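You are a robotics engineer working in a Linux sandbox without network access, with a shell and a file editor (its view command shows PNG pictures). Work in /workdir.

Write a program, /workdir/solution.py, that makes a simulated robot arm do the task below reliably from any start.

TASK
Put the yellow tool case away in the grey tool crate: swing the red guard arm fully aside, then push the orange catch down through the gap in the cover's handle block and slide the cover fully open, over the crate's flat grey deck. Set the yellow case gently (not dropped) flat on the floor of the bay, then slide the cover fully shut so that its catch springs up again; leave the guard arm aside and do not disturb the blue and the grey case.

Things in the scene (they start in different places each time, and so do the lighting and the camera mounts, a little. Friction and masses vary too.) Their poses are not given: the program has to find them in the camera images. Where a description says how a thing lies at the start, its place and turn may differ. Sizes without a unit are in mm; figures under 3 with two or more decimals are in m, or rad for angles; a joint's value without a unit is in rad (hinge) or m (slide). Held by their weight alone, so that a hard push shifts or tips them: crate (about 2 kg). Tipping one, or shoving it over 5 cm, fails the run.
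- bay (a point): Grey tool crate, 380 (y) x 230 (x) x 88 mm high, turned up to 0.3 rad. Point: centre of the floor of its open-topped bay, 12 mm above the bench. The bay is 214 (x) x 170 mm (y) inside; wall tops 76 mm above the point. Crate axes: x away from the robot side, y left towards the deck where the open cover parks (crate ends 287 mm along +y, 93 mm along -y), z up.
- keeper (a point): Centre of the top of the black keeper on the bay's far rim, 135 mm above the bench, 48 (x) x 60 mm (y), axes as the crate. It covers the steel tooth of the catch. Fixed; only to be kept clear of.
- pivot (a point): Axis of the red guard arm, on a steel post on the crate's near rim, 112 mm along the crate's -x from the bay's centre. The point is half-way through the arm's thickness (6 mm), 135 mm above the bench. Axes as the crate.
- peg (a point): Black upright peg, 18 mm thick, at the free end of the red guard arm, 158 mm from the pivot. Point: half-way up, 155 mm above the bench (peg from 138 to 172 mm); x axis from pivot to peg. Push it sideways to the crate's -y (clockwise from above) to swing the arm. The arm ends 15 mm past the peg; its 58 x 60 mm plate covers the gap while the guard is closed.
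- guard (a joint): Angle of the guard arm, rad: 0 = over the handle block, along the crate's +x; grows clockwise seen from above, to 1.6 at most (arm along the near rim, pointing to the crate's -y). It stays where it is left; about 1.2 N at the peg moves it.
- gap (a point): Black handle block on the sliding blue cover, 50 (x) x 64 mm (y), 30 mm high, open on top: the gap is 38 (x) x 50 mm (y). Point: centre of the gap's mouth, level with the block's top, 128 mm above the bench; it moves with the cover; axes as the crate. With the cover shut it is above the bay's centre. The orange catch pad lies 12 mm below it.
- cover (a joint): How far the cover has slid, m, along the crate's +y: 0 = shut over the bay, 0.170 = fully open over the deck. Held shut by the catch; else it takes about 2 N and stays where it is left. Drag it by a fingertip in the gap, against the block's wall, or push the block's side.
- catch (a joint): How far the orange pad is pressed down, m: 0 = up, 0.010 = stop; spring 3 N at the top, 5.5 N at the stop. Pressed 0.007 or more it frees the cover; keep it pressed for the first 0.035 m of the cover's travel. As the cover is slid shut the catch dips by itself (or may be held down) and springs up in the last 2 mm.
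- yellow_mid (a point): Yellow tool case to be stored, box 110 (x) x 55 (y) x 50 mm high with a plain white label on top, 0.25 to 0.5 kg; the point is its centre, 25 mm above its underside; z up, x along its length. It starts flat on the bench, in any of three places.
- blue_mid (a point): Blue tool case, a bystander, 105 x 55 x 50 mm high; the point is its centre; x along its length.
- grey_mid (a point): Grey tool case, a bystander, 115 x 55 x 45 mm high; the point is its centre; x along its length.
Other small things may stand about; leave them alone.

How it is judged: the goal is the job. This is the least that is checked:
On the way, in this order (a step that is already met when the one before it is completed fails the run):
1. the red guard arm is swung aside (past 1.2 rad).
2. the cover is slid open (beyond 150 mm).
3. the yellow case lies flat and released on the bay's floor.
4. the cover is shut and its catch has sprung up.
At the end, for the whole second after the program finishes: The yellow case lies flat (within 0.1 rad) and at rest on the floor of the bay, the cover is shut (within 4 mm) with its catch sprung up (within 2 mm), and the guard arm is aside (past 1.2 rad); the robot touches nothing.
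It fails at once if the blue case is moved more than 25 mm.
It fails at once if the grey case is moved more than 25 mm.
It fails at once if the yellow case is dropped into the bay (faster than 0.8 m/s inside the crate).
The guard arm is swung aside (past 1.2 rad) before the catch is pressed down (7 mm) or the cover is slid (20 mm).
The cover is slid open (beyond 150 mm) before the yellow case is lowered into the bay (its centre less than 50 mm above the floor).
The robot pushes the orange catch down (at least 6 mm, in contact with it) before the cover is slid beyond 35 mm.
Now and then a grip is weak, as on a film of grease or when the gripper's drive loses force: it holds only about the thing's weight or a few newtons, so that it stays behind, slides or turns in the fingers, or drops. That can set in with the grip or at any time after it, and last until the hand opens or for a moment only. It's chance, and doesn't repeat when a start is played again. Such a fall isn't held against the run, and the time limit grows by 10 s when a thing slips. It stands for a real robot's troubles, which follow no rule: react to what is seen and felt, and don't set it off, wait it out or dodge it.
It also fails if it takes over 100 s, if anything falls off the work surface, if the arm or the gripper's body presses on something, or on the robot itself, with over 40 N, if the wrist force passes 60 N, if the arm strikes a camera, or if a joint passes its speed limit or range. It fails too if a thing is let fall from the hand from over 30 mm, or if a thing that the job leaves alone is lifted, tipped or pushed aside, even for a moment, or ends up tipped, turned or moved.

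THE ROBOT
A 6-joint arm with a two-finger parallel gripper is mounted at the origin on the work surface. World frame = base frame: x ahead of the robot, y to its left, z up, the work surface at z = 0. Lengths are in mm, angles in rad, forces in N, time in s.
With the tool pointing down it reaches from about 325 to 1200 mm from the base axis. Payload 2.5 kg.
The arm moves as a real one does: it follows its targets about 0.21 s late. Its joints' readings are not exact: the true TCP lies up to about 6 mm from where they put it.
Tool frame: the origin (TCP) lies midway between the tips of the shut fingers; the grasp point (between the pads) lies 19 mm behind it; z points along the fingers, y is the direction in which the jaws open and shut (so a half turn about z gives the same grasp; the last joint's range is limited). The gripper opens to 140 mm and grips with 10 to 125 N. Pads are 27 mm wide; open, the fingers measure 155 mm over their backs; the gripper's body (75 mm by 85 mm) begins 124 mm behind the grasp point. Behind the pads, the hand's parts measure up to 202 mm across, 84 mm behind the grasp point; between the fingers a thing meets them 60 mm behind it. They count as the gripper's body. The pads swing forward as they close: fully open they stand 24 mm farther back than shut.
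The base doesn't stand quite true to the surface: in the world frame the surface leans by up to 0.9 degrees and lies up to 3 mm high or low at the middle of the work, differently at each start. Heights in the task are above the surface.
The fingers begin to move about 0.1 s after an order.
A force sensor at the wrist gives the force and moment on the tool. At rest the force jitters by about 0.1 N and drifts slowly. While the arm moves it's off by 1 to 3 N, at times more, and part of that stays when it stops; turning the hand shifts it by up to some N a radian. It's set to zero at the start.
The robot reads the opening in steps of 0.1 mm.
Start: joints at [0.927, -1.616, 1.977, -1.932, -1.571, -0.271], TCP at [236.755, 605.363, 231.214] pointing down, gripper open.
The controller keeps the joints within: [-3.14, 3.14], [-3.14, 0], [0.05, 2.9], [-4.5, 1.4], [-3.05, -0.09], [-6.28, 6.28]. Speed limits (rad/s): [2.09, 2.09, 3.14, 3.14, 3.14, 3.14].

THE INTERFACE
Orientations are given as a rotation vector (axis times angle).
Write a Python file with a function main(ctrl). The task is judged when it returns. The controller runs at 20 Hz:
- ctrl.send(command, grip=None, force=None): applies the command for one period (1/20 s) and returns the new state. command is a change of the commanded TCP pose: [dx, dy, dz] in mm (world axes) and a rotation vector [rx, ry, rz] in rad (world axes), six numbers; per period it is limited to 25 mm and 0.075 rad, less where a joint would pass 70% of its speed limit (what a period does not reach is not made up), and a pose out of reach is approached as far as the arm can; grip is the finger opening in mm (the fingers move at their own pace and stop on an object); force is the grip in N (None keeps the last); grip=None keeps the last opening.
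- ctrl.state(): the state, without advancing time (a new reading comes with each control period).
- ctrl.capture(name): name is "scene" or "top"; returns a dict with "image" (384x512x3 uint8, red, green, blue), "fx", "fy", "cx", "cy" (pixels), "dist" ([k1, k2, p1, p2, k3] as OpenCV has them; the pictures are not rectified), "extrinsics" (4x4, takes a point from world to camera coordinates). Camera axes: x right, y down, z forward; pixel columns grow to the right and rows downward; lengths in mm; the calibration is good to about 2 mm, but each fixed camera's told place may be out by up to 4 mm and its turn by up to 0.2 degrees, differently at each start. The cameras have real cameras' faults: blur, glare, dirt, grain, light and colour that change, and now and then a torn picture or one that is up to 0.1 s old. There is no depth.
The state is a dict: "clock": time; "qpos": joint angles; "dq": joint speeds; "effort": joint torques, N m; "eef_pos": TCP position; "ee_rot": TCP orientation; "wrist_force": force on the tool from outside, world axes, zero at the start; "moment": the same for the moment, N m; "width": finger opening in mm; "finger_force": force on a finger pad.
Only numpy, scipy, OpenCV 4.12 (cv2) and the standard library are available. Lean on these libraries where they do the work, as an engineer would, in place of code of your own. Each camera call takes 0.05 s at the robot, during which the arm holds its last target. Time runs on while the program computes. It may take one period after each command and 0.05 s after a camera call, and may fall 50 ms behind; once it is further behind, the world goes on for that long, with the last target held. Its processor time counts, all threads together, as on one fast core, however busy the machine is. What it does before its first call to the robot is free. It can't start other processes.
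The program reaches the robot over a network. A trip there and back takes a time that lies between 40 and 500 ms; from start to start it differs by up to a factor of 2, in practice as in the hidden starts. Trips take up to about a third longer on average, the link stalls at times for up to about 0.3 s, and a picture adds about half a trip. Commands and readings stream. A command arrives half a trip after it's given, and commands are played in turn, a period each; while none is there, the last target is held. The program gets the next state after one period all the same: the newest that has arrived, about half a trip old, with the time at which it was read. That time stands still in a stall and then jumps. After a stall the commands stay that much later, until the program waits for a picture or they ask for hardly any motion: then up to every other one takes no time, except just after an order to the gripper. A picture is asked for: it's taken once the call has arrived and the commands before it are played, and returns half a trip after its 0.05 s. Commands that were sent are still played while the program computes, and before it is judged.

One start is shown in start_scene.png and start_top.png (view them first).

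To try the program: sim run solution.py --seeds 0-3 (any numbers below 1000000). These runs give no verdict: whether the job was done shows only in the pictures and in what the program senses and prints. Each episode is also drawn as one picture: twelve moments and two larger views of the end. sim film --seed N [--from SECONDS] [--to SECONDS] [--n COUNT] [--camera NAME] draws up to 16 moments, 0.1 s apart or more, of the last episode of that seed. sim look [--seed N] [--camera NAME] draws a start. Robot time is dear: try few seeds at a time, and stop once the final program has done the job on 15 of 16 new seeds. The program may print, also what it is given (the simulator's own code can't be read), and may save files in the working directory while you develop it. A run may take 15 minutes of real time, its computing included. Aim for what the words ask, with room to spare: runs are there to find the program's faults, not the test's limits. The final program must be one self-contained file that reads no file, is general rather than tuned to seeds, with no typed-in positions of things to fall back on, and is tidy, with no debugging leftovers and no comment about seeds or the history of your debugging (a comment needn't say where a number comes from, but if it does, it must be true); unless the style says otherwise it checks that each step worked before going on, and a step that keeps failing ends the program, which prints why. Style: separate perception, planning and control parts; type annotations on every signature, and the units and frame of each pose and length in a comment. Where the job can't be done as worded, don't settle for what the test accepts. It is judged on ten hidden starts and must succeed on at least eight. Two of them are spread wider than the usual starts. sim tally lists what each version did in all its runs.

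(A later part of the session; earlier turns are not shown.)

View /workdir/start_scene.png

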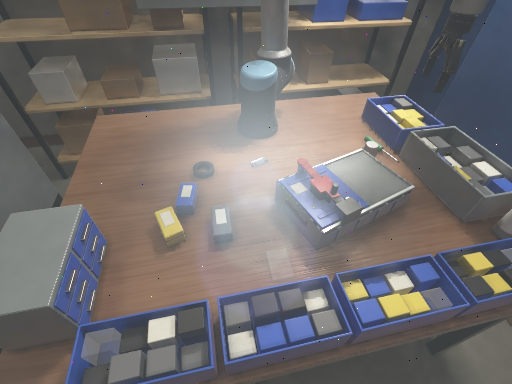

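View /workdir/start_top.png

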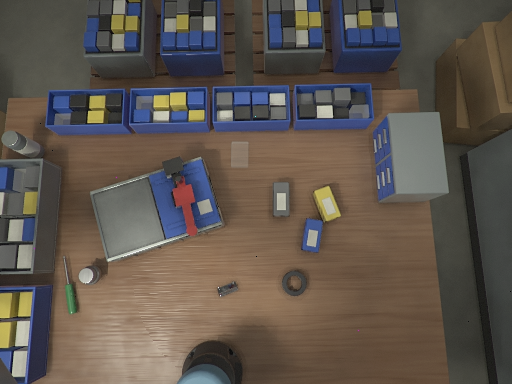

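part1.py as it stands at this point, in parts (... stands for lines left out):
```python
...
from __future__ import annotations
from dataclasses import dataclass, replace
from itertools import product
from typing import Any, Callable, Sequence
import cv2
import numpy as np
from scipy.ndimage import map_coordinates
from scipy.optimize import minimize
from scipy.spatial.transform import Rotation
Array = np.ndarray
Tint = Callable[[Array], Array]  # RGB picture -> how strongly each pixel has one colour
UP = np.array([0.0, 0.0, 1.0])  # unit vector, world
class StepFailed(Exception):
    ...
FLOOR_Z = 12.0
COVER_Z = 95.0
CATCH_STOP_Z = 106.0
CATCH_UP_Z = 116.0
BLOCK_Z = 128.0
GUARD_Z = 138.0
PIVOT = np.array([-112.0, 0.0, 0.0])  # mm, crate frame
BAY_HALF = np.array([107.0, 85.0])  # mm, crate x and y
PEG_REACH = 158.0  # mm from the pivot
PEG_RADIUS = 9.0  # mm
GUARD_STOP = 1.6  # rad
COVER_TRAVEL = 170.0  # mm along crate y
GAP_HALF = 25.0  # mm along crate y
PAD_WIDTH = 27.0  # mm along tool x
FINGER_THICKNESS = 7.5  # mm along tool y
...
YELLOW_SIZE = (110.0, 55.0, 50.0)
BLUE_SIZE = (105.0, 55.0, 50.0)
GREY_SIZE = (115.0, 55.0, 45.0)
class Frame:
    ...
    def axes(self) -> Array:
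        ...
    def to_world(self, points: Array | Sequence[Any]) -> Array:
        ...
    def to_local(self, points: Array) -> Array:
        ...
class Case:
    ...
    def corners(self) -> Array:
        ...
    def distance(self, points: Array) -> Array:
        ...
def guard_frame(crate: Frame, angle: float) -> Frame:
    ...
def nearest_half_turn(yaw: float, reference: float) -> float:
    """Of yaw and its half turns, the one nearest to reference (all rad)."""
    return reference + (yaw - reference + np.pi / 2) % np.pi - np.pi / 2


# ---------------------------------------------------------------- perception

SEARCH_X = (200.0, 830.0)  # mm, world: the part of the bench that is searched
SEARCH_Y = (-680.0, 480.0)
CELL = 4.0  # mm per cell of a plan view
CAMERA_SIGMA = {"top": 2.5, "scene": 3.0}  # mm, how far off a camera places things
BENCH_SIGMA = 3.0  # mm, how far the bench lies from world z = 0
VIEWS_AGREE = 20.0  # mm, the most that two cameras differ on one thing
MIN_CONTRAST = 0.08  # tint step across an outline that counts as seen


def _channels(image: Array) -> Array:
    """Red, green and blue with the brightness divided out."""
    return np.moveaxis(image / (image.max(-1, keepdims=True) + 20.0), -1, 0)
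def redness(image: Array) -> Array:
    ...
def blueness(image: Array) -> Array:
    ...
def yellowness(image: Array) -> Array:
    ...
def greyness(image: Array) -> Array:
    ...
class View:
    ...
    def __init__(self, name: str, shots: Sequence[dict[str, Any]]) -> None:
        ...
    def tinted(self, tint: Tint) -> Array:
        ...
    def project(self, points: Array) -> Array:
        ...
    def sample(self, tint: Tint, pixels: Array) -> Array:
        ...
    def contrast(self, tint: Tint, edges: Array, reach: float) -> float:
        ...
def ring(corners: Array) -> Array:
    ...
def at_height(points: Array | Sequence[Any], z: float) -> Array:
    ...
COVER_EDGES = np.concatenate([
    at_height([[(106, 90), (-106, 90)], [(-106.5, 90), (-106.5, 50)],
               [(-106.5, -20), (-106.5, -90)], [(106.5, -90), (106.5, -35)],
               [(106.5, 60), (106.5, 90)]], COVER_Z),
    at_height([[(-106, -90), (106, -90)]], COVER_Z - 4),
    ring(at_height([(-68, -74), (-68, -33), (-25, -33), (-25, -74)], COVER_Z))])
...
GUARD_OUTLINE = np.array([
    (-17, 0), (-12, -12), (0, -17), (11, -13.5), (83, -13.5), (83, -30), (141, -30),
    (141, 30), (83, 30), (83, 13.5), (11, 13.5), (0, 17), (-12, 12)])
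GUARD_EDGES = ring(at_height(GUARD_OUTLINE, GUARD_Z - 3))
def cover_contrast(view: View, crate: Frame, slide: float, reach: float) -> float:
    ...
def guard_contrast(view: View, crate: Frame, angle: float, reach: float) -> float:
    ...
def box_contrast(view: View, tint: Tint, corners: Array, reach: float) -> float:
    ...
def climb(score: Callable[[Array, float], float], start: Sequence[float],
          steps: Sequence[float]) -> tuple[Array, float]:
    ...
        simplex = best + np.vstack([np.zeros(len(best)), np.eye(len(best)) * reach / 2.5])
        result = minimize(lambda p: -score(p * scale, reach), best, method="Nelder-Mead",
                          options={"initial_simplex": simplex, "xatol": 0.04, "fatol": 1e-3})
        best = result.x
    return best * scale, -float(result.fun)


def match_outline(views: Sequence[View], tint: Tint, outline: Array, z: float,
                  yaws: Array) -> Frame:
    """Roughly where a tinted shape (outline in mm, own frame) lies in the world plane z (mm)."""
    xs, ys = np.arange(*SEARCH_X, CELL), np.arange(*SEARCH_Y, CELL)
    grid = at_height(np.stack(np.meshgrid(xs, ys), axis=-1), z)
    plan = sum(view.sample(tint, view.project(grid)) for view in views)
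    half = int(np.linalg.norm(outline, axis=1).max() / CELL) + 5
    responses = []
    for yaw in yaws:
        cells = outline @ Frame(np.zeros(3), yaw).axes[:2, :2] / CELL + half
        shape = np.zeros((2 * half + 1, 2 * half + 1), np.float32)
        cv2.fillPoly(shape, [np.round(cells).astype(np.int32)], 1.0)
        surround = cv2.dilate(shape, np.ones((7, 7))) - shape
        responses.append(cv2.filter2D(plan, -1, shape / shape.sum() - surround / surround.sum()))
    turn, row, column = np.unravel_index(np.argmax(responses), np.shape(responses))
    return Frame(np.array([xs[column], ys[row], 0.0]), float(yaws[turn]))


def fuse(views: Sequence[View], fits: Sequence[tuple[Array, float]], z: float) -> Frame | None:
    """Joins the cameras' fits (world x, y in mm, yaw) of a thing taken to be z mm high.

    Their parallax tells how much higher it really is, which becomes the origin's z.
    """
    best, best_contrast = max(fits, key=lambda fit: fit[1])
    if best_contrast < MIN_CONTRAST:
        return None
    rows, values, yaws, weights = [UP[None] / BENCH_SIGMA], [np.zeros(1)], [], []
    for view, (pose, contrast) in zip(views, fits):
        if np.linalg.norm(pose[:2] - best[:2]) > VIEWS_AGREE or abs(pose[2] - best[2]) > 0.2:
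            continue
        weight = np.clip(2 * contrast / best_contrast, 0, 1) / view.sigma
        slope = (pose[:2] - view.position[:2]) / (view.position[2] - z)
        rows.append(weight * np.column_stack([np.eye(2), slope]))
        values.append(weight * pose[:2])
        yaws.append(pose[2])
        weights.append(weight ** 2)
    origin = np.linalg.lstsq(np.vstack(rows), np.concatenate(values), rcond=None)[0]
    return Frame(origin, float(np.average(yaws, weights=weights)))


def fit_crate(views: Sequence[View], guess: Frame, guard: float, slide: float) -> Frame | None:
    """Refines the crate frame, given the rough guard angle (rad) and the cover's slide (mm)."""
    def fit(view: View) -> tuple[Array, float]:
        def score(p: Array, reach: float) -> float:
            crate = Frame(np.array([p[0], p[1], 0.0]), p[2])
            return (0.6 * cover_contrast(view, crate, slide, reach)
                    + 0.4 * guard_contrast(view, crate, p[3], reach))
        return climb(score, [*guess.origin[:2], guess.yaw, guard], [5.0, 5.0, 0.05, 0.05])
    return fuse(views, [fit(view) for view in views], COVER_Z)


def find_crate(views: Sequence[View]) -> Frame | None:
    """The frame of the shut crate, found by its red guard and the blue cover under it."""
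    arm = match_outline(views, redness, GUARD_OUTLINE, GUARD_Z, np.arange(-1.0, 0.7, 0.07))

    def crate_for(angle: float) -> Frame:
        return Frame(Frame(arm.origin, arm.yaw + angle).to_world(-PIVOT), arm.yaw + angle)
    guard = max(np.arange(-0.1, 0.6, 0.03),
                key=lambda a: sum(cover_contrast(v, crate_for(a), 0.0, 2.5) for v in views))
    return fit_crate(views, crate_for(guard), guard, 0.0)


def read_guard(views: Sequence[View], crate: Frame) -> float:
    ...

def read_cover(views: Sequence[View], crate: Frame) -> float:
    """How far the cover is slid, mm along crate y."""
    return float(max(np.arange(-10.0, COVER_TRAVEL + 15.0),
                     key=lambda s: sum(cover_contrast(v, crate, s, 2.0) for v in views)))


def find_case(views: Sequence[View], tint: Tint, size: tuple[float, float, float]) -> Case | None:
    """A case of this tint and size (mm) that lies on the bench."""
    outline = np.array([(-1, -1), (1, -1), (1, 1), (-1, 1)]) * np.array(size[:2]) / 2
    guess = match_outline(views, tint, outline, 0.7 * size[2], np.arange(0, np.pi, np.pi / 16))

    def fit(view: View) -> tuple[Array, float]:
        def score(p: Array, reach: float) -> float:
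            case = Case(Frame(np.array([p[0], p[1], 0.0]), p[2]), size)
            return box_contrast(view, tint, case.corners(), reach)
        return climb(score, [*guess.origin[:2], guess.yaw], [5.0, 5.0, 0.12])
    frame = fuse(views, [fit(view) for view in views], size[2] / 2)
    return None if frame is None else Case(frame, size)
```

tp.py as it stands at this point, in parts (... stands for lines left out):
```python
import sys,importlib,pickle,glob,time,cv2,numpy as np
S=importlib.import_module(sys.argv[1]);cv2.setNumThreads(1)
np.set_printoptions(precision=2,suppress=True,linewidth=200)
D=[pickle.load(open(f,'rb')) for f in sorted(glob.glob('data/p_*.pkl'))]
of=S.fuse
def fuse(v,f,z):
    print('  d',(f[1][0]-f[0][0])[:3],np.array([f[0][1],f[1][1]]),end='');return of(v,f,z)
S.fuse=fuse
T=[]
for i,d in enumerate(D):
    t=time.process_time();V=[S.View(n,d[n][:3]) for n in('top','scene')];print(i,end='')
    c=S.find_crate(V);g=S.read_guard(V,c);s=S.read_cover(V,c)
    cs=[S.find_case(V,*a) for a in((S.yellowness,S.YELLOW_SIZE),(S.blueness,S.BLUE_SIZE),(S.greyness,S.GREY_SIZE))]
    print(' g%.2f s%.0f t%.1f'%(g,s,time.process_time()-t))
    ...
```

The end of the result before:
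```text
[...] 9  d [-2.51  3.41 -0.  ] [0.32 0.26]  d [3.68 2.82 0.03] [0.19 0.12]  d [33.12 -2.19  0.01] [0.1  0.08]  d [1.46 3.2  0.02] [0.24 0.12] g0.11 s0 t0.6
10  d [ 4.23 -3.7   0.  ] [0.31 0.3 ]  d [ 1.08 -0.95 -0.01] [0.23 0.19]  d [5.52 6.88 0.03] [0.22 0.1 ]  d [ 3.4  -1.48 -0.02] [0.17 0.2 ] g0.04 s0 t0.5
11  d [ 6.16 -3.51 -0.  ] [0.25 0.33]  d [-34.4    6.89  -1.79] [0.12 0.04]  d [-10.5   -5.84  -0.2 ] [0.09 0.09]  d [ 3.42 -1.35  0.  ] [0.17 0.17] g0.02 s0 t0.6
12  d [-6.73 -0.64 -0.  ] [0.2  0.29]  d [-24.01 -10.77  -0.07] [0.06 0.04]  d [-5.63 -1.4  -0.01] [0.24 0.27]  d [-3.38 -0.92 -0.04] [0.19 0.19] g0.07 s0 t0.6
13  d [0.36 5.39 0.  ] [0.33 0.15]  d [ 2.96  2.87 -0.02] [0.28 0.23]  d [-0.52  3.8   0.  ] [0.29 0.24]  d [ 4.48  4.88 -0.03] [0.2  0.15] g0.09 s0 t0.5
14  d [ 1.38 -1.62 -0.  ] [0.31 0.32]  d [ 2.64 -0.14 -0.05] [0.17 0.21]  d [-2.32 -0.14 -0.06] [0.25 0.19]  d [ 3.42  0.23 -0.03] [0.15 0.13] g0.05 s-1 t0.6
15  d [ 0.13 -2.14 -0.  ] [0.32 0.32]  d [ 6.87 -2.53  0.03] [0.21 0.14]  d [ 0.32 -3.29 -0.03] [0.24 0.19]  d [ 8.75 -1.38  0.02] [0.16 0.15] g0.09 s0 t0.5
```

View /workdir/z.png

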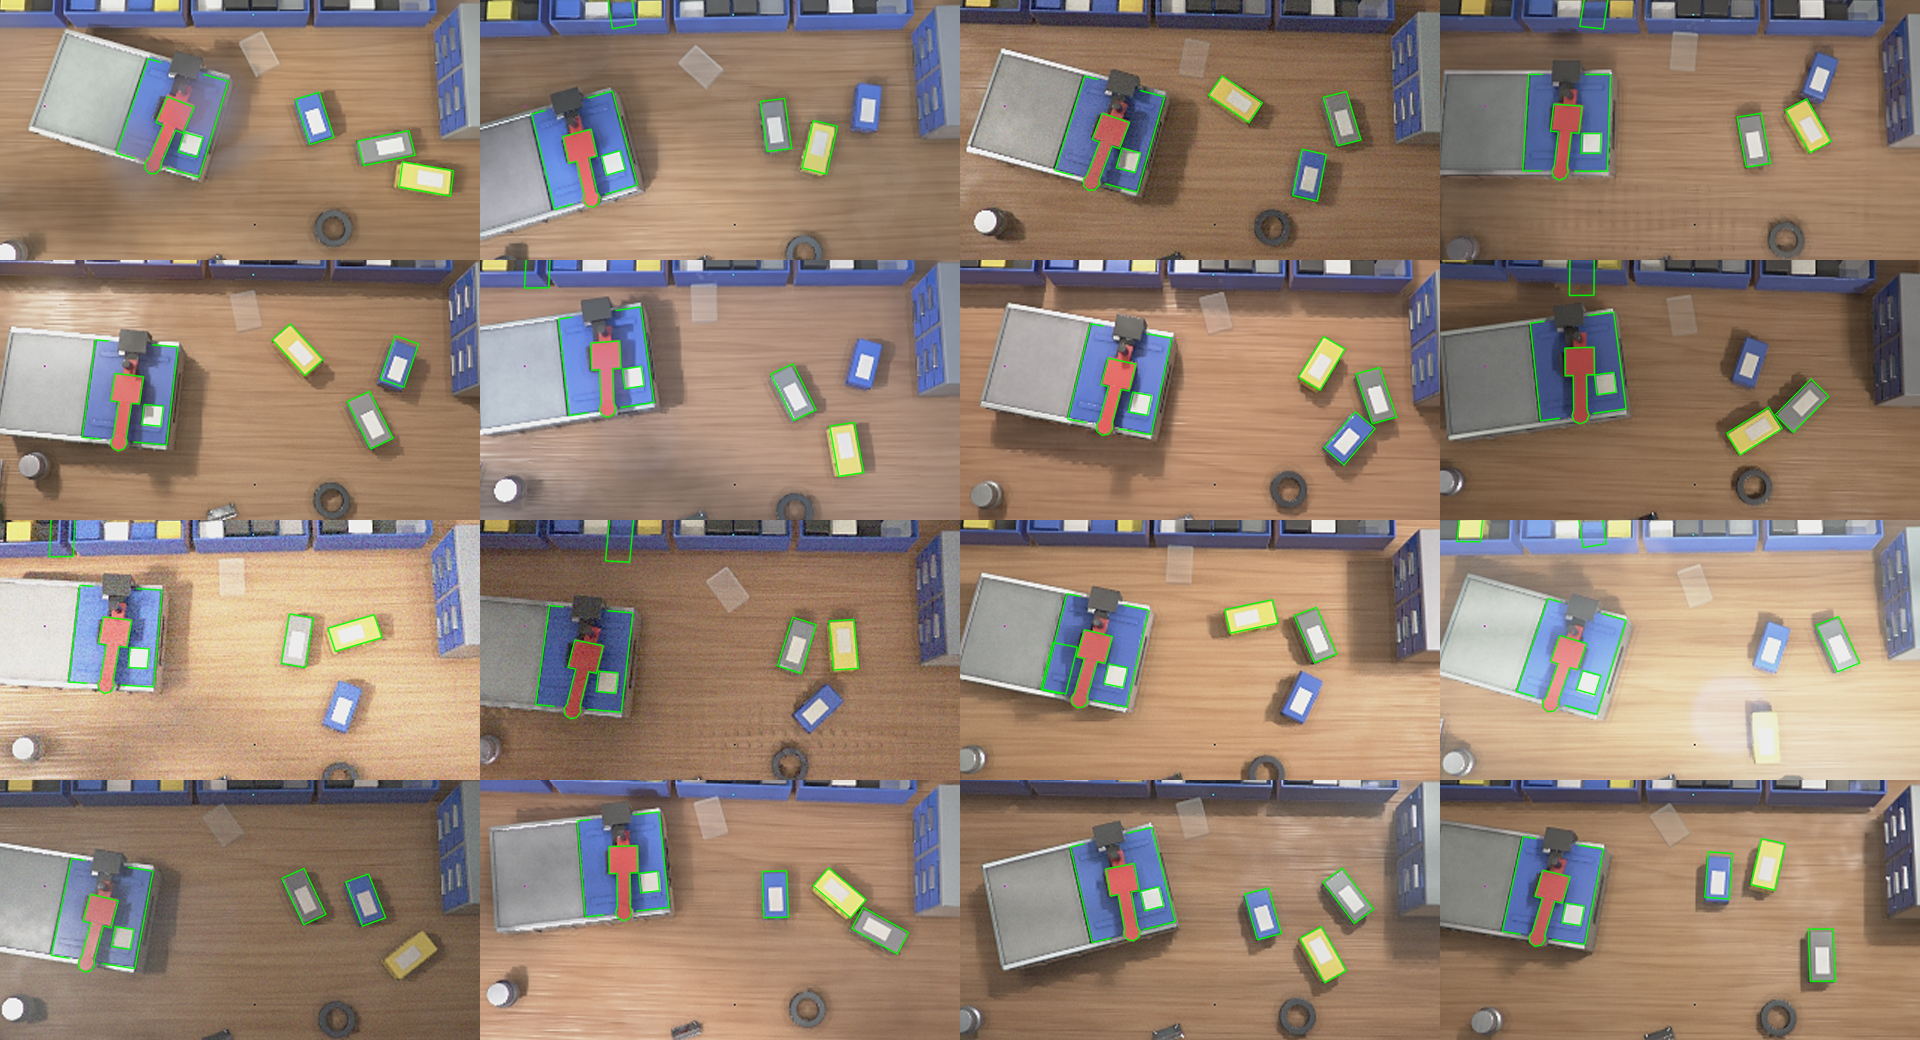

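```bash
cd /workdir; python3 - <<'E'
s=open('part1.py').read()
s=s.replace("(200.0, 830.0)","(200.0, 770.0)").replace("VIEWS_AGREE = 20.0","VIEWS_AGREE = 25.0")
a=s.index("def match_outline");b=s.index("def fit_crate")
s=s[:a]+'''def match_outline(views: Sequence[View], tint: Tint, outline: Array, z: float,
                  yaws: Array, count: int) -> list[Frame]:
    """The likeliest rough frames of a tinted outline (mm, own frame) at world height z (mm)."""
    xs, ys = np.arange(*SEARCH_X, CELL), np.arange(*SEARCH_Y, CELL)
    grid = at_height(np.stack(np.meshgrid(xs, ys), axis=-1), z)
    plan = sum(view.sample(tint, view.project(grid)) for view in views)
    plan = (plan + cv2.morphologyEx(plan, cv2.MORPH_CLOSE, LABEL_FILL)) / 2
    half = int(np.linalg.norm(outline, axis=1).max() / CELL) + 5
    responses = []
    for yaw in yaws:
        cells = outline @ Frame(np.zeros(3), yaw).axes[:2, :2] / CELL + half
        shape = np.zeros((2 * half + 1, 2 * half + 1), np.float32)
        cv2.fillPoly(shape, [np.round(cells).astype(np.int32)], 1.0)
        surround = cv2.dilate(shape, np.ones((7, 7))) - shape
        responses.append(cv2.filter2D(plan, -1, shape / shape.sum() - surround / surround.sum()))
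    response, turn = np.max(responses, axis=0), np.argmax(responses, axis=0)
    frames = []
    for _ in range(count):
        column, row = cv2.minMaxLoc(response)[3]
        frames.append(Frame(np.array([xs[column], ys[row], 0.0]), float(yaws[turn[row, column]])))
        cv2.circle(response, (column, row), half, -1.0, cv2.FILLED)
    return frames


def fuse(views: Sequence[View], fits: Sequence[tuple[Array, float]],
         z: float) -> tuple[Frame, float]:
    """Joins the cameras' fits (world x, y in mm, yaw) of a thing taken to be z mm high.

    Their parallax tells how much higher it really is, which becomes the origin's z.
    Also gives the summed contrast of the cameras that agree.
    """
    best, best_contrast = max(fits, key=lambda fit: fit[1])
    rows, values, yaws, weights, total = [UP[None] / BENCH_SIGMA], [np.zeros(1)], [], [], 0.0
    for view, (pose, contrast) in zip(views, fits):
        if np.linalg.norm(pose[:2] - best[:2]) > VIEWS_AGREE or abs(pose[2] - best[2]) > 0.2:
            continue
        weight = np.clip(2 * contrast / max(best_contrast, 1e-6), 1e-3, 1) / view.sigma
        slope = (pose[:2] - view.position[:2]) / (view.position[2] - z)
        rows.append(weight * np.column_stack([np.eye(2), slope]))
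        values.append(weight * pose[:2])
        yaws.append(pose[2])
        weights.append(weight ** 2)
        total += contrast
    origin = np.linalg.lstsq(np.vstack(rows), np.concatenate(values), rcond=None)[0]
    return Frame(origin, float(np.average(yaws, weights=weights))), total


'''+s[b:]
s=s.replace("CAMERA_SIGMA =","LABEL_FILL = cv2.getStructuringElement(cv2.MORPH_ELLIPSE, (11, 11))  # cells, spans a label\nCAMERA_SIGMA =")
s=s.replace("    return fuse(views, [fit(view) for view in views], COVER_Z)","    crate, contrast = fuse(views, [fit(view) for view in views], COVER_Z)\n    return crate if contrast > 2 * MIN_CONTRAST else None")
s=s.replace("np.arange(-1.0, 0.7, 0.07))","np.arange(-1.0, 0.7, 0.07), 1)[0]")
a=s.index("def find_case")
s=s[:a]+'''def fit_case(views: Sequence[View], tint: Tint, guess: Case) -> tuple[Case, float]:
    """Refines a case's place and yaw; also gives the contrast of the fit."""
    base = guess.frame.origin[2]  # mm, world

    def fit(view: View) -> tuple[Array, float]:
        def score(p: Array, reach: float) -> float:
            case = Case(Frame(np.array([p[0], p[1], base]), p[2]), guess.size)
            return box_contrast(view, tint, case.corners(), reach)
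        return climb(score, [*guess.frame.origin[:2], guess.frame.yaw], [5.0, 5.0, 0.12])
    frame, contrast = fuse(views, [fit(view) for view in views], base + guess.size[2] / 2)
    return Case(Frame(frame.origin + base * UP, frame.yaw), guess.size), contrast


def find_case(views: Sequence[View], tint: Tint, size: tuple[float, float, float]) -> Case | None:
    """A case of this tint and size (mm) that lies on the bench."""
    outline = np.array([(-1, -1), (1, -1), (1, 1), (-1, 1)]) * np.array(size[:2]) / 2
    guesses = match_outline(views, tint, outline, 0.7 * size[2], np.arange(16) * np.pi / 16, 4)
    case, contrast = max((fit_case(views, tint, Case(guess, size)) for guess in guesses),
                         key=lambda fit: fit[1])
    return case if contrast > MIN_CONTRAST else None
'''
open('part1.py','w').write(s)
t=open('tp.py').read().replace("S.fuse=fuse","")
open('tp.py','w').write(t)
E
python3 tp.py part1 | tr '\n' ';'
cat > part2.py <<'E'


PERIOD = 0.05
class Arm:
    def __init__(self, ctrl):
        self.ctrl=ctrl; self.state=ctrl.state()
        self.target=np.array(self.state['eef_pos'],float)
        m=Rotation.from_rotvec(self.state['ee_rot']).as_matrix(); self.yaw=np.arctan2(m[1,0],m[0,0])
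    def step(self,d=np.zeros(3),t=0.,grip=None,force=None):
        self.state=self.ctrl.send([*d,0,0,t],grip=grip,force=force); self.target=self.target+d; self.yaw+=t
    def hold(self,s):
        f=[]
        for _ in range(round(s/PERIOD)): self.step(); f.append(self.state['wrist_force'])
        return np.mean(f[-3:],0)
    def move(self,goal,yaw=None,speed=300.):
        d=goal-self.target; t=0 if yaw is None else yaw-self.yaw;L=np.linalg.norm(d)
        T=max(1.57*L/speed,1.57*abs(t)/1.2,np.sqrt(5*L/800),.1);n=int(np.ceil(T/PERIOD))
        for k in np.diff((1-np.cos(np.linspace(0,np.pi,n+1)))/2): self.step(d*k,t*k)
    def press(self,u,dist,v,lim,zero):
        for _ in range(int(dist/v/PERIOD)):
            self.step(u*v*PERIOD)
            if (zero-self.state['wrist_force'])@u>lim:
                p=np.array(self.state['eef_pos']); self.step(u*((p-self.target)@u)); return p
def look(ctrl,n=3): return [View(k,[ctrl.capture(k) for _ in range(n)]) for k in('top','scene')]
def main(ctrl):
    a=Arm(ctrl);V=look(ctrl);c=find_crate(V);g=read_guard(V,c);y=find_case(V,yellowness,YELLOW_SIZE)
    def say(m,p=None): print('%.1f'%a.state['clock'],m,None if p is None else c.to_local(p).round(1))
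    print(c,g,y)
    a.step(grip=0,force=40)
    P=lambda t,z:guard_frame(c,t).to_world([PEG_REACH,16.5,z])
    a.move(P(g-.13,215),c.yaw-g+.13);a.move(P(g-.13,153),speed=100);a.hold(.4);say('swing')
    for t in np.linspace(g-.13,1.45,60): a.step(P(t,153)-a.target,c.yaw-t-a.yaw)
    z=a.hold(.5);say('stop',a.press(-guard_frame(c,1.55).axes[1],38,15,5,z));a.hold(.5)
    a.move(a.target+c.axes[0]*8);a.move(a.target+UP*50);V=look(ctrl,1);say('guard %.2f'%read_guard(V,c))
    a.move(c.to_world([0,0,200]),c.yaw-np.pi/2);a.move(c.to_world([0,0,140]),speed=120);z=a.hold(.6);look(ctrl,1)
    p=a.press(-UP,45,10,9,z);say('catch',p);a.hold(.7);look(ctrl,1)
    say('slide',a.press(c.axes[1],55,20,12,z));a.move(a.target+UP*6)
    say('slide',a.press(c.axes[1],105,60,12,z));say('slide',a.press(c.axes[1],40,15,7,z));a.hold(.5)
    a.move(a.target-c.axes[1]*10);po=a.target.copy();a.move(a.target+UP*90)
    yy=nearest_half_turn(y.frame.yaw,c.yaw);a.step(grip=80)
    a.move(y.frame.to_world([0,0,200]),yy);V=look(ctrl,1);say('cover %.0f'%read_cover(V,c))
    a.move(y.frame.to_world([0,0,65]));z=a.hold(.5);look(ctrl,2);say('down',a.press(-UP,50,25,8,z));a.hold(.4)
    a.step(grip=0,force=50);a.hold(1.2);a.move(a.target+UP*140,speed=150);a.hold(.6)
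    a.move(c.to_world([10,-230,160]),c.yaw);a.move(c.to_world([0,0,160]));a.move(c.to_world([0,0,50]),speed=100);z=a.hold(.5)
    say('floor',a.press(-UP,40,12,8,z));a.hold(.5);a.step(grip=75);a.hold(.8);a.move(c.to_world([0,0,200]));a.step(grip=0);look(ctrl,1)
    a.move(po+UP*90,c.yaw-np.pi/2);look(ctrl,1);a.move(po+UP*25);z=a.hold(.5);say('in',a.press(-UP,17,20,8,z))
    say('shut',a.press(-c.axes[1],140,60,12,z));say('shut',a.press(-c.axes[1],60,15,9,z));a.hold(.5)
    a.move(a.target+c.axes[1]*10);z=a.hold(.5);say('pad',a.press(-UP,15,8,2,z));a.move(a.target+UP*90);V=look(ctrl,1);say('cover %.0f'%read_cover(V,c))
E
cat > wrap.py <<'E'


_main=main
def main(ctrl):
    import pickle,time,traceback
    L={'s':[],'cmd':[],'img':[]}
    class W:
        def state(s): return ctrl.state()
        def send(s,c,grip=None,force=None):
            r=ctrl.send(c,grip=grip,force=force);L['s'].append(r);L['cmd'].append((np.array(c),grip,force));return r
        def capture(s,n):
            r=ctrl.capture(n);L['img'].append((n,ctrl.state(),r));return r
    try: _main(W())
    except Exception: print(traceback.format_exc())
    f='logs/%d.pkl'%(time.time_ns()//1000%10**10);pickle.dump(L,open(f,'wb'));print('log',f)
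E
mkdir -p logs; cat part1.py part2.py wrap.py > dev.py; time sim run dev.py --seeds 2; python3 -c "import matplotlib"
```

View /workdir/z.png

```text
0 g0.10 s0 t0.9;1 g0.02 s1 t0.8;2 g0.07 s0 t0.8;3 g0.07 s0 t0.8;4 g0.02 s0 t0.9;5 g0.09 s0 t0.8;6 g0.04 s0 t0.8;7 g0.10 s0 t0.9;8 g0.07 s0 t0.8;9 g0.11 s0 t0.9;10 g0.04 s0 t0.8;11 g0.02 s0 t0.8;12 g0.07 s0 t0.8;13 g0.09 s0 t0.8;14 g0.05 s-1 t0.8;15 g0.09 s0 t0.8;seed 2: ran (70.0 s, 0.57 s of it while the program computed)
  peaks (forces smoothed over 0.04 s; joint_speed as a share of its limit): {'wrist_N': 54.95, 'joint_speed': 0.47}
  printed:
    Frame(origin=array([533.31491034,  76.10886738,   2.54686061]), yaw=-0.24105962338812686) 0.06999999999999999 Case(frame=Frame(origin=array([ 623.88811478, -193.35717541,    1.1621374 ]), yaw=0.9820229401812145), size=(110.0, 55.0, 50.0))
    6.4 swing None
    12.4 stop None
    13.7 guard 1.69 None
    21.6 catch [2.000e-01 1.000e-01 1.015e+02]
    25.5 slide None
    27.4 slide None
    30.1 slide None
    35.4 cover 184 None
    40.4 down None
    51.4 floor [ 0.  -0.  29.5]
    58.9 in None
    61.2 shut None
    65.2 shut None
    67.3 pad [  0.    1.8 111.8]
    68.1 cover 7 None
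    log logs/4968502458.pkl
seed 2 drawn, picture: /workdir/pics/film_17_2.png
1 run

real	1m9.703s
user	0m0.015s
sys	0m0.015s
Traceback (most recent call last):
  File "<string>", line 1, in <module>
    import matplotlib
ModuleNotFoundError: No module named 'matplotlib'
```

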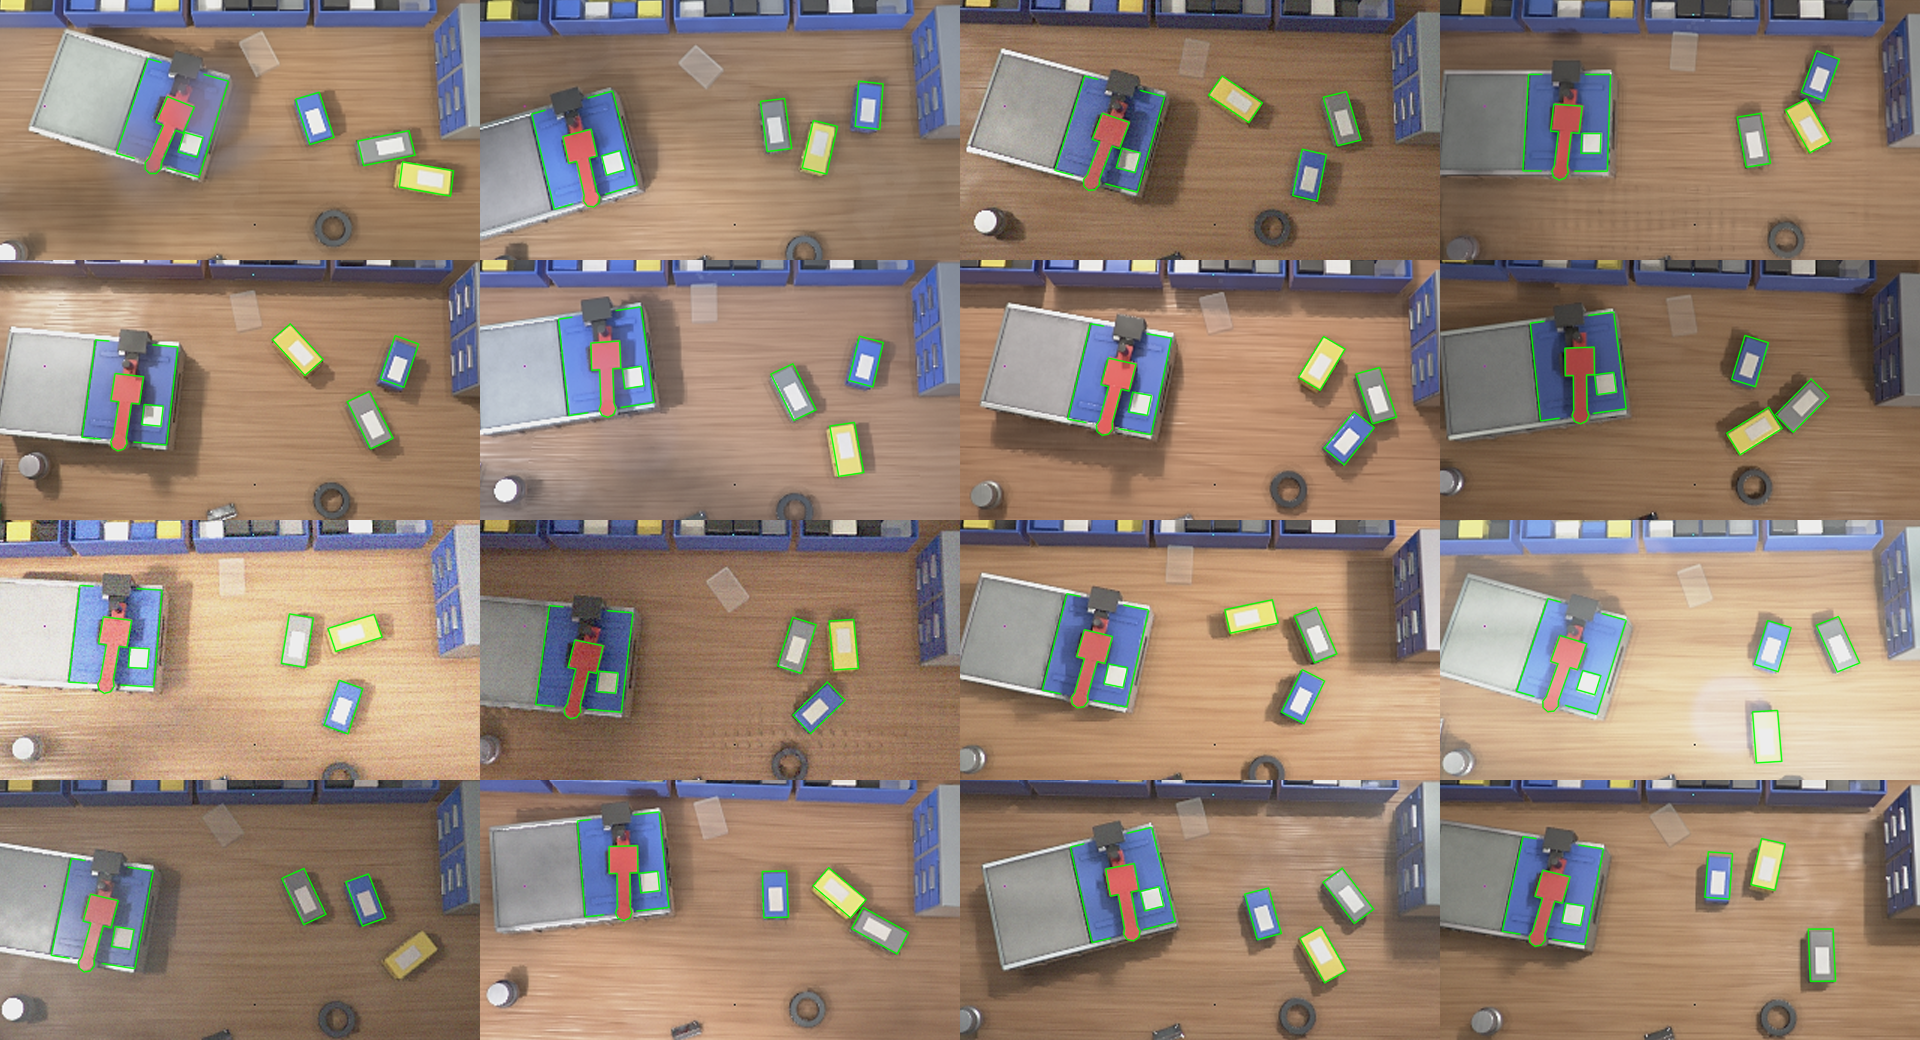

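View /workdir/pics/film_17_2.png

```bash
cd /workdir; cat > pl.py <<'E'
import sys,pickle,numpy as np,cv2
import part1 as S
np.set_printoptions(precision=1,suppress=True,linewidth=200)
L=pickle.load(open(sys.argv[1],'rb'))
V=[S.View(n,[r for k,_,r in L['img'] if k==n][:3]) for n in('top','scene')];c=S.find_crate(V)
t=np.array([s['clock'] for s in L['s']]);P=c.to_local(np.array([s['eef_pos'] for s in L['s']]));F=np.array([s['wrist_force'] for s in L['s']])@c.axes.T
W=np.array([[s['width'],s['finger_force']] for s in L['s']]);M=np.array([s['moment'] for s in L['s']])@c.axes.T
if len(sys.argv)>2:
  for r in sys.argv[2:]:
    a,b,k=map(float,r.split(','));print()
    for i in np.where((t>=a)&(t<=b))[0][::int(k)]: print('%.2f'%t[i],P[i],F[i],W[i],M[i]*100)
  sys.exit()
rows=[]
for Y,lo,hi,g,h in((P,-300,300,100,300),(F,-15,20,5,600),(W,0,140,20,250)):
    im=np.full((h,1900,3),255,np.uint8);X=lambda x:40+x/t[-1]*1850;Z=lambda y:h-(y-lo)/(hi-lo)*h
    for y in range(lo,hi,g): cv2.line(im,(0,int(Z(y))),(1900,int(Z(y))),(200,)*3);cv2.putText(im,str(y),(0,int(Z(y))-2),0,.45,0)
    for x in range(0,int(t[-1]),5): cv2.line(im,(int(X(x)),0),(int(X(x)),h),(200,)*3);cv2.putText(im,str(x),(int(X(x)),12),0,.45,0)
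    for j in range(Y.shape[1]): cv2.polylines(im,[np.c_[X(t),Z(Y[:,j])].astype(np.int32)],0,[(0,0,255),(0,160,0),(255,0,0)][j],1,cv2.LINE_AA)
    rows.append(im)
cv2.imwrite('pl.png',np.vstack(rows))
E
python3 pl.py logs/4968502458.pkl;python3 pl.py logs/4968502458.pkl 10.2,12.8,3 20.2,22.4,2 50.9,52.2,1 40.8,42.6,2
```

View /workdir/pl.png

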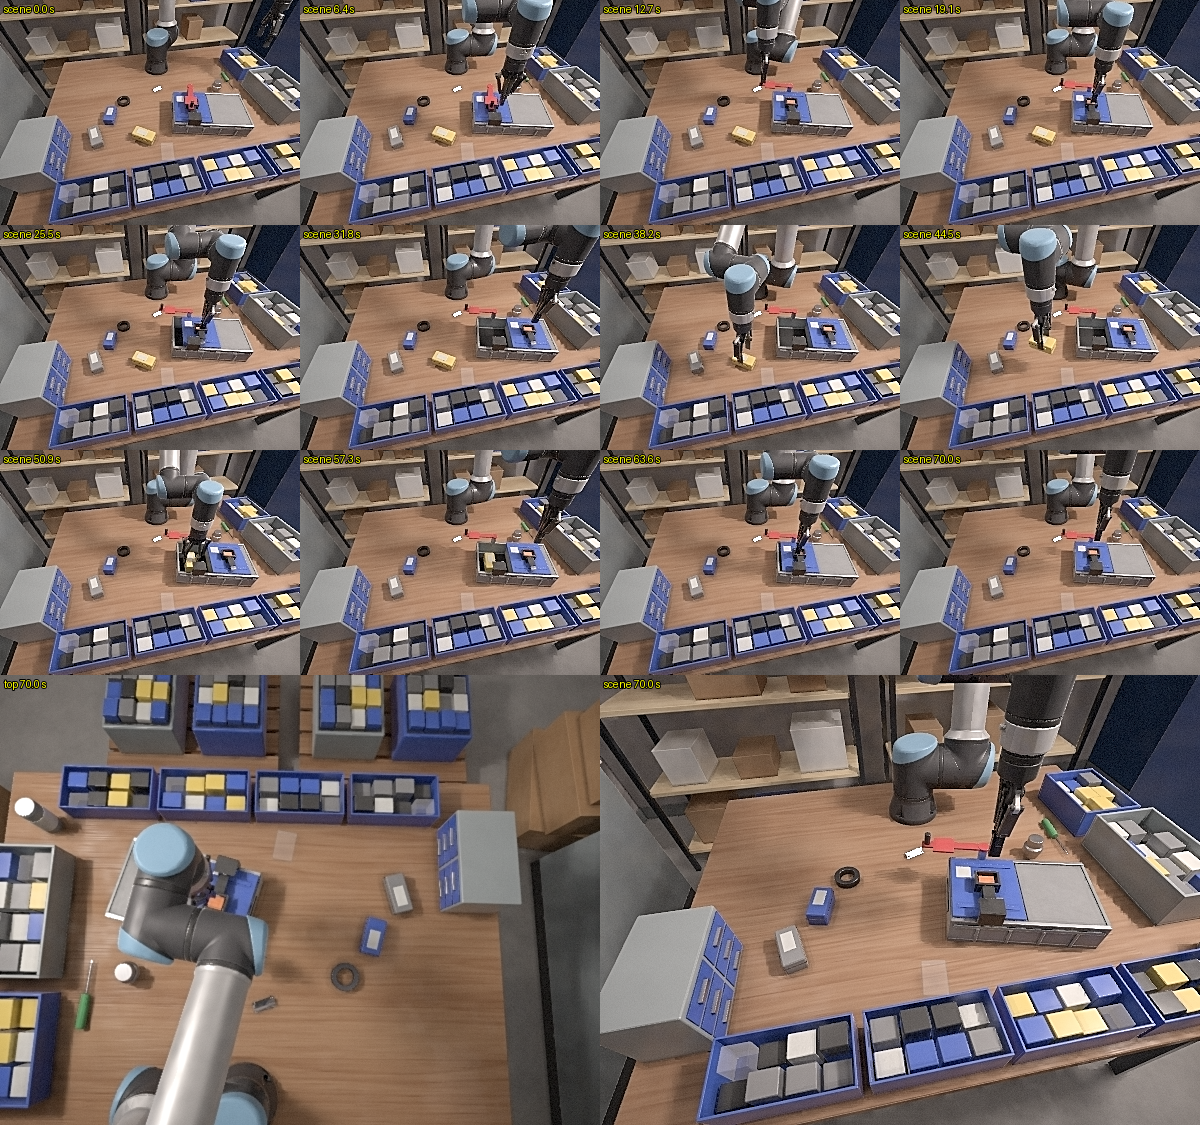

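```text

10.25 [ -77.2 -155.   153.2] [ 1.2 -1.2  0.6] [-0.   0.6] [-27.6 -46.5   0.4]
10.40 [ -79.  -155.   153.2] [ 0.8 -1.1  0. ] [-0.   0.6] [-33.4 -46.5   2. ]
10.55 [ -81.2 -155.   153.1] [ 1.  -0.8 -0. ] [-0.   0.6] [-32.2 -46.    2.1]
10.69 [ -83.3 -155.1  153.1] [ 1.3 -0.6  0.3] [-0.   0.6] [-33.8 -46.    0.9]
10.85 [ -85.6 -155.1  153.1] [ 1.  -1.2  0.1] [-0.   0.6] [-33.  -45.3   1.3]
11.01 [ -88.  -155.2  153.1] [ 1.  -1.1  0.3] [-0.   0.6] [-31.7 -44.5   1.4]
11.15 [ -90.1 -155.2  153.1] [ 0.8 -0.9 -0.2] [-0.   0.6] [-30.6 -43.9   0.4]
11.30 [ -92.4 -155.3  153.1] [ 0.7 -0.8  0.3] [-0.   0.6] [-31.1 -43.2   1.8]
11.44 [ -94.5 -155.3  153.1] [ 0.9 -1.2  0.1] [-0.   0.6] [-29.3 -42.4   1.9]
11.61 [ -97.  -155.4  153.1] [ 0.6 -0.7  0.1] [-0.   0.6] [-29.5 -41.5   0.1]
11.74 [ -99.  -155.4  153.1] [ 0.7 -0.7  0.4] [-0.   0.6] [-29.  -42.3   1.5]
11.91 [-101.5 -155.5  153.1] [ 0.9 -0.7  0.3] [-0.   0.5] [-28.1 -39.5   1.9]
12.05 [-103.6 -155.5  153.2] [ 2.6 -0.4  0.1] [-0.   1.4] [ -4.4 -95.8   1.7]
12.20 [-105.8 -155.4  153.2] [2.3 2.1 0.5] [-0.   1.4] [ 79.  -89.8   0. ]
12.35 [-108.  -155.4  153.2] [2.5 2.3 0.6] [-0.   1.5] [ 86.8 -92.    0.1]
12.51 [-110.4 -155.5  153.2] [2.5 2.1 0.7] [-0.   1.5] [ 87.6 -93.   -0.1]
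12.64 [-112.3 -155.5  153.2] [2.  2.1 1.2] [-0.   1.5] [ 87.5 -90.1   0.2]
12.80 [-113.3 -155.5  153.2] [2.4 2.6 0.9] [-0.   1.5] [ 85.4 -93.4   1.4]

20.23 [  0.   -0.  114.1] [-0.3  0.5 -0.1] [-0.  0.] [-0.5  0.5  0.1]
20.33 [  0.    0.  113.1] [-0.3 -0.1  0.2] [-0.  0.] [1.8 2.3 0.4]
20.43 [  0.    0.  112.2] [-0.6  0.   0.3] [-0.  0.] [ 2.1  1.8 -0.5]
20.53 [  0.1   0.  111.2] [-1.7  0.1  2.5] [0.  1.3] [ 3.  49.   1.6]
20.63 [  0.1   0.  110.2] [-2.2  0.3  3.1] [0.  1.4] [ 2.1 52.9  1.8]
20.73 [  0.1   0.  109.3] [-1.9  0.3  3. ] [0.  1.5] [ 6.3 59.2  1.4]
20.84 [  0.1   0.  108.1] [-2.3 -0.1  3.4] [0.  1.7] [ 9.6 65.2  0.4]
20.91 [  0.1   0.  107.5] [-2.5  0.1  3.7] [0.  1.8] [11.4 69.2  3.1]
21.04 [  0.1   0.  106.2] [-2.7  0.7  4.2] [0.  1.9] [14.2 77.7  1.6]
21.13 [  0.1   0.1 105.2] [-2.9  0.2  4.2] [0. 2.] [17.4 82.9  1.5]
21.23 [  0.1   0.1 104.4] [-3.4  0.4  4.5] [0.  2.2] [21.  88.6  2.3]
21.34 [  0.1   0.1 103.2] [-3.1  0.5  4.7] [0.  2.3] [21.  94.9  2.1]
21.43 [  0.1   0.1 102.4] [-3.2  0.6  4.9] [0.  2.4] [24.3 98.2  3.2]
21.53 [  0.2   0.1 101.5] [-9.7  0.  18.8] [0.  9.3] [ 13.3 333.8   2.8]
21.62 [  0.7   0.1 101.3] [-11.7  -0.5  28.6] [ 0.  14.3] [ -9.1 400.7   2.6]
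21.71 [  1.3   0.2 101. ] [-14.3  -1.1  40.1] [ 0.  19.9] [-25.  495.2   5.1]
21.82 [  2.1   0.2 100.7] [-17.3  -1.9  53.8] [ 0.  26.9] [-41.2 608.8   8.4]
21.92 [  2.2   0.2 101.1] [-9.8 -1.1 35.4] [ 0.  17.6] [-19.  341.5   8.1]
22.03 [  1.6   0.1 101.6] [4.7 0.6 7.3] [-0.   3.6] [  29.8 -174.2   -2.8]
22.13 [  1.1   0.1 101.7] [3.7 0.3 5. ] [-0.   2.4] [  23.  -147.8   -1.6]
22.23 [  1.1   0.1 102. ] [4.2 0.4 4.9] [-0.   2.4] [  24.7 -165.4   -4.8]

50.93 [-0.4 -0.  34.5] [-0.1 -0.3 -4.5] [53.1 51.4] [ 3.2 -0.4 -0.9]
50.96 [-0.4 -0.  34.2] [-0.3 -0.4 -4.5] [53.1 51.4] [ 2.5 -0.2 -1. ]
51.02 [-0.4 -0.  33.4] [-0.5 -0.4 -4.3] [53.1 51.4] [ 2.  -0.9  0. ]
51.06 [-0.4 -0.  33. ] [-0.3 -0.1 -4.7] [53.1 51.4] [ 1.6 -1.5 -1.4]
51.14 [-0.4 -0.  32. ] [-0.2 -0.2 -4.4] [53.1 51.4] [ 1.9 -1.6  0.7]
51.18 [-0.4 -0.  31.5] [-0.4 -0.  -4.4] [53.1 51.4] [ 2.2 -0.2 -0.2]
51.24 [-0.4 -0.  30.8] [-0.5 -0.2 -4.8] [53.1 51.4] [ 2.3 -1.1 -1.6]
51.28 [-0.4 -0.  30.3] [ 0.  -0.  -3.4] [53.1 51.6] [ 3.  -9.4 -0.9]
51.33 [-0.2 -0.  29.9] [-1.1 -0.5  2.9] [53.1 52.2] [-11.1  68.4   4.1]
51.38 [ 0.  -0.  29.5] [-1.  -0.3  8.4] [53.1 52.6] [  0.4 105.6   0. ]
51.43 [ 0.4  0.  29.2] [-7.  -1.1 24.4] [53.1 54. ] [-26.8 303.8  -0.5]
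51.48 [ 0.9  0.1 29.1] [-10.2  -1.4  35.2] [53.1 54.9] [-30.  411.2   3.8]
51.52 [ 1.3  0.1 29.1] [-11.   -1.2  38.6] [53.1 55.3] [-43.6 429.6  -0.4]
51.59 [ 2.   0.2 29. ] [-10.5  -1.7  43.1] [53.1 55.8] [-23.1 433.5   7. ]
51.63 [ 1.9  0.2 29.1] [-1.2 -0.7 23.7] [53.1 54.1] [ 17.7 109.6   6.9]
51.68 [ 1.8  0.1 29.3] [ 3.7  0.2 11.3] [53.1 53. ] [ 26.7 -68.1  -3.7]
51.73 [ 1.5  0.1 29.3] [ 2.7 -0.1  8.5] [53.1 52.8] [ 18.9 -49.2  -2.6]
51.78 [ 1.   0.1 29.4] [2.  0.1 5.3] [53.1 52.5] [ 13.7 -34.7  -1.2]
51.83 [ 0.8  0.  29.5] [ 1.5 -0.   3.2] [53.1 52.4] [ 10.3 -27.2   0. ]
51.89 [ 0.6  0.  29.5] [ 1.2 -0.   2.4] [53.1 52.3] [ 10.9 -23.   -2.6]
51.92 [ 0.4  0.  29.5] [1.1 0.1 1.8] [53.1 52.2] [ 10.1 -23.2  -1.9]
51.98 [ 0.3  0.  29.6] [ 1.  -0.1  1.3] [53.1 52.2] [ 10.3 -19.9   0.1]
52.03 [ 0.3  0.  29.6] [ 1.  -0.3  1. ] [53.1 52.1] [ 10.5 -20.2  -0.9]
52.08 [ 0.2  0.  29.6] [1.1 0.  0.6] [53.1 52.1] [  7.8 -17.5  -2.3]
52.12 [ 0.2  0.  29.6] [1.1 0.  0.7] [53.1 52.1] [  8.4 -16.6  -0.4]
52.18 [ 0.1  0.  29.6] [-0.5  2.1 -0.9] [55.5  1.6] [50.4 12.  -1.6]

40.83 [ 152.2 -240.    14.2] [ 0.  -0.2  0. ] [80.  0.] [ 1.2  1.3 -0.8]
40.93 [ 152.3 -240.    13.9] [ 0.   0.1 -0. ] [80.  0.] [ 1.   0.8 -1.2]
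41.01 [ 152.3 -240.    13.7] [-0.  -0.1  0.2] [80.  0.] [1.6 1.3 0.3]
41.11 [ 152.3 -240.1   13.7] [ 0.  -0.1 -0.2] [72.1  0. ] [1.1 2.4 0.2]
41.22 [ 152.8 -240.2   14.1] [ 2.1 -0.5  0.9] [53.1 52.1] [ -8.1 -71.6   0.1]
41.33 [ 152.7 -240.2   14. ] [ 0.9 -0.2  4.3] [53.1 52.2] [  2.6 -14.7  -1.4]
41.43 [ 152.8 -240.2   14. ] [ 1.2 -0.2  4.7] [53.1 52.2] [  2.4 -12.9   0.6]
41.53 [ 152.8 -240.2   14. ] [ 0.9 -0.2  4.5] [53.1 52.2] [  3.8 -10.7   0.4]
41.63 [ 152.8 -240.2   14. ] [ 0.8 -0.4  4.4] [53.1 52.2] [  3.2 -11.7  -0.3]
41.73 [ 152.8 -240.2   14. ] [0.8 0.1 4.6] [53.1 52.2] [  2.3 -10.9   1.3]
41.83 [ 152.8 -240.2   14. ] [ 1.  -0.3  4.5] [53.1 52.2] [  2.  -10.4  -0.9]
41.92 [ 152.8 -240.2   14. ] [ 0.8 -0.1  4.5] [53.1 52.2] [  3.2 -10.5   0.4]
42.03 [ 152.8 -240.2   14. ] [ 0.7 -0.2  4.3] [53.1 52.2] [  4.3 -12.7   0.6]
42.13 [ 152.8 -240.2   14. ] [ 0.8 -0.1  4.6] [53.1 52.2] [  3.3 -11.9   1.8]
42.23 [ 152.7 -240.2   14. ] [ 0.7 -0.2  4.6] [53.1 52.2] [  2.5 -10.2  -0.2]
42.33 [ 152.7 -240.2   14.1] [ 1.3 -0.3  0.8] [53.1 52. ] [ -8.6 -41.6   1.7]
42.43 [ 152.  -239.9   14.4] [-0.   0.  -4.9] [53.1 51.5] [7.  4.5 1.3]
42.52 [ 151.8 -239.9   16.7] [ 0.1 -0.  -5. ] [53.1 51.5] [ 6.1  1.9 -0.5]
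```

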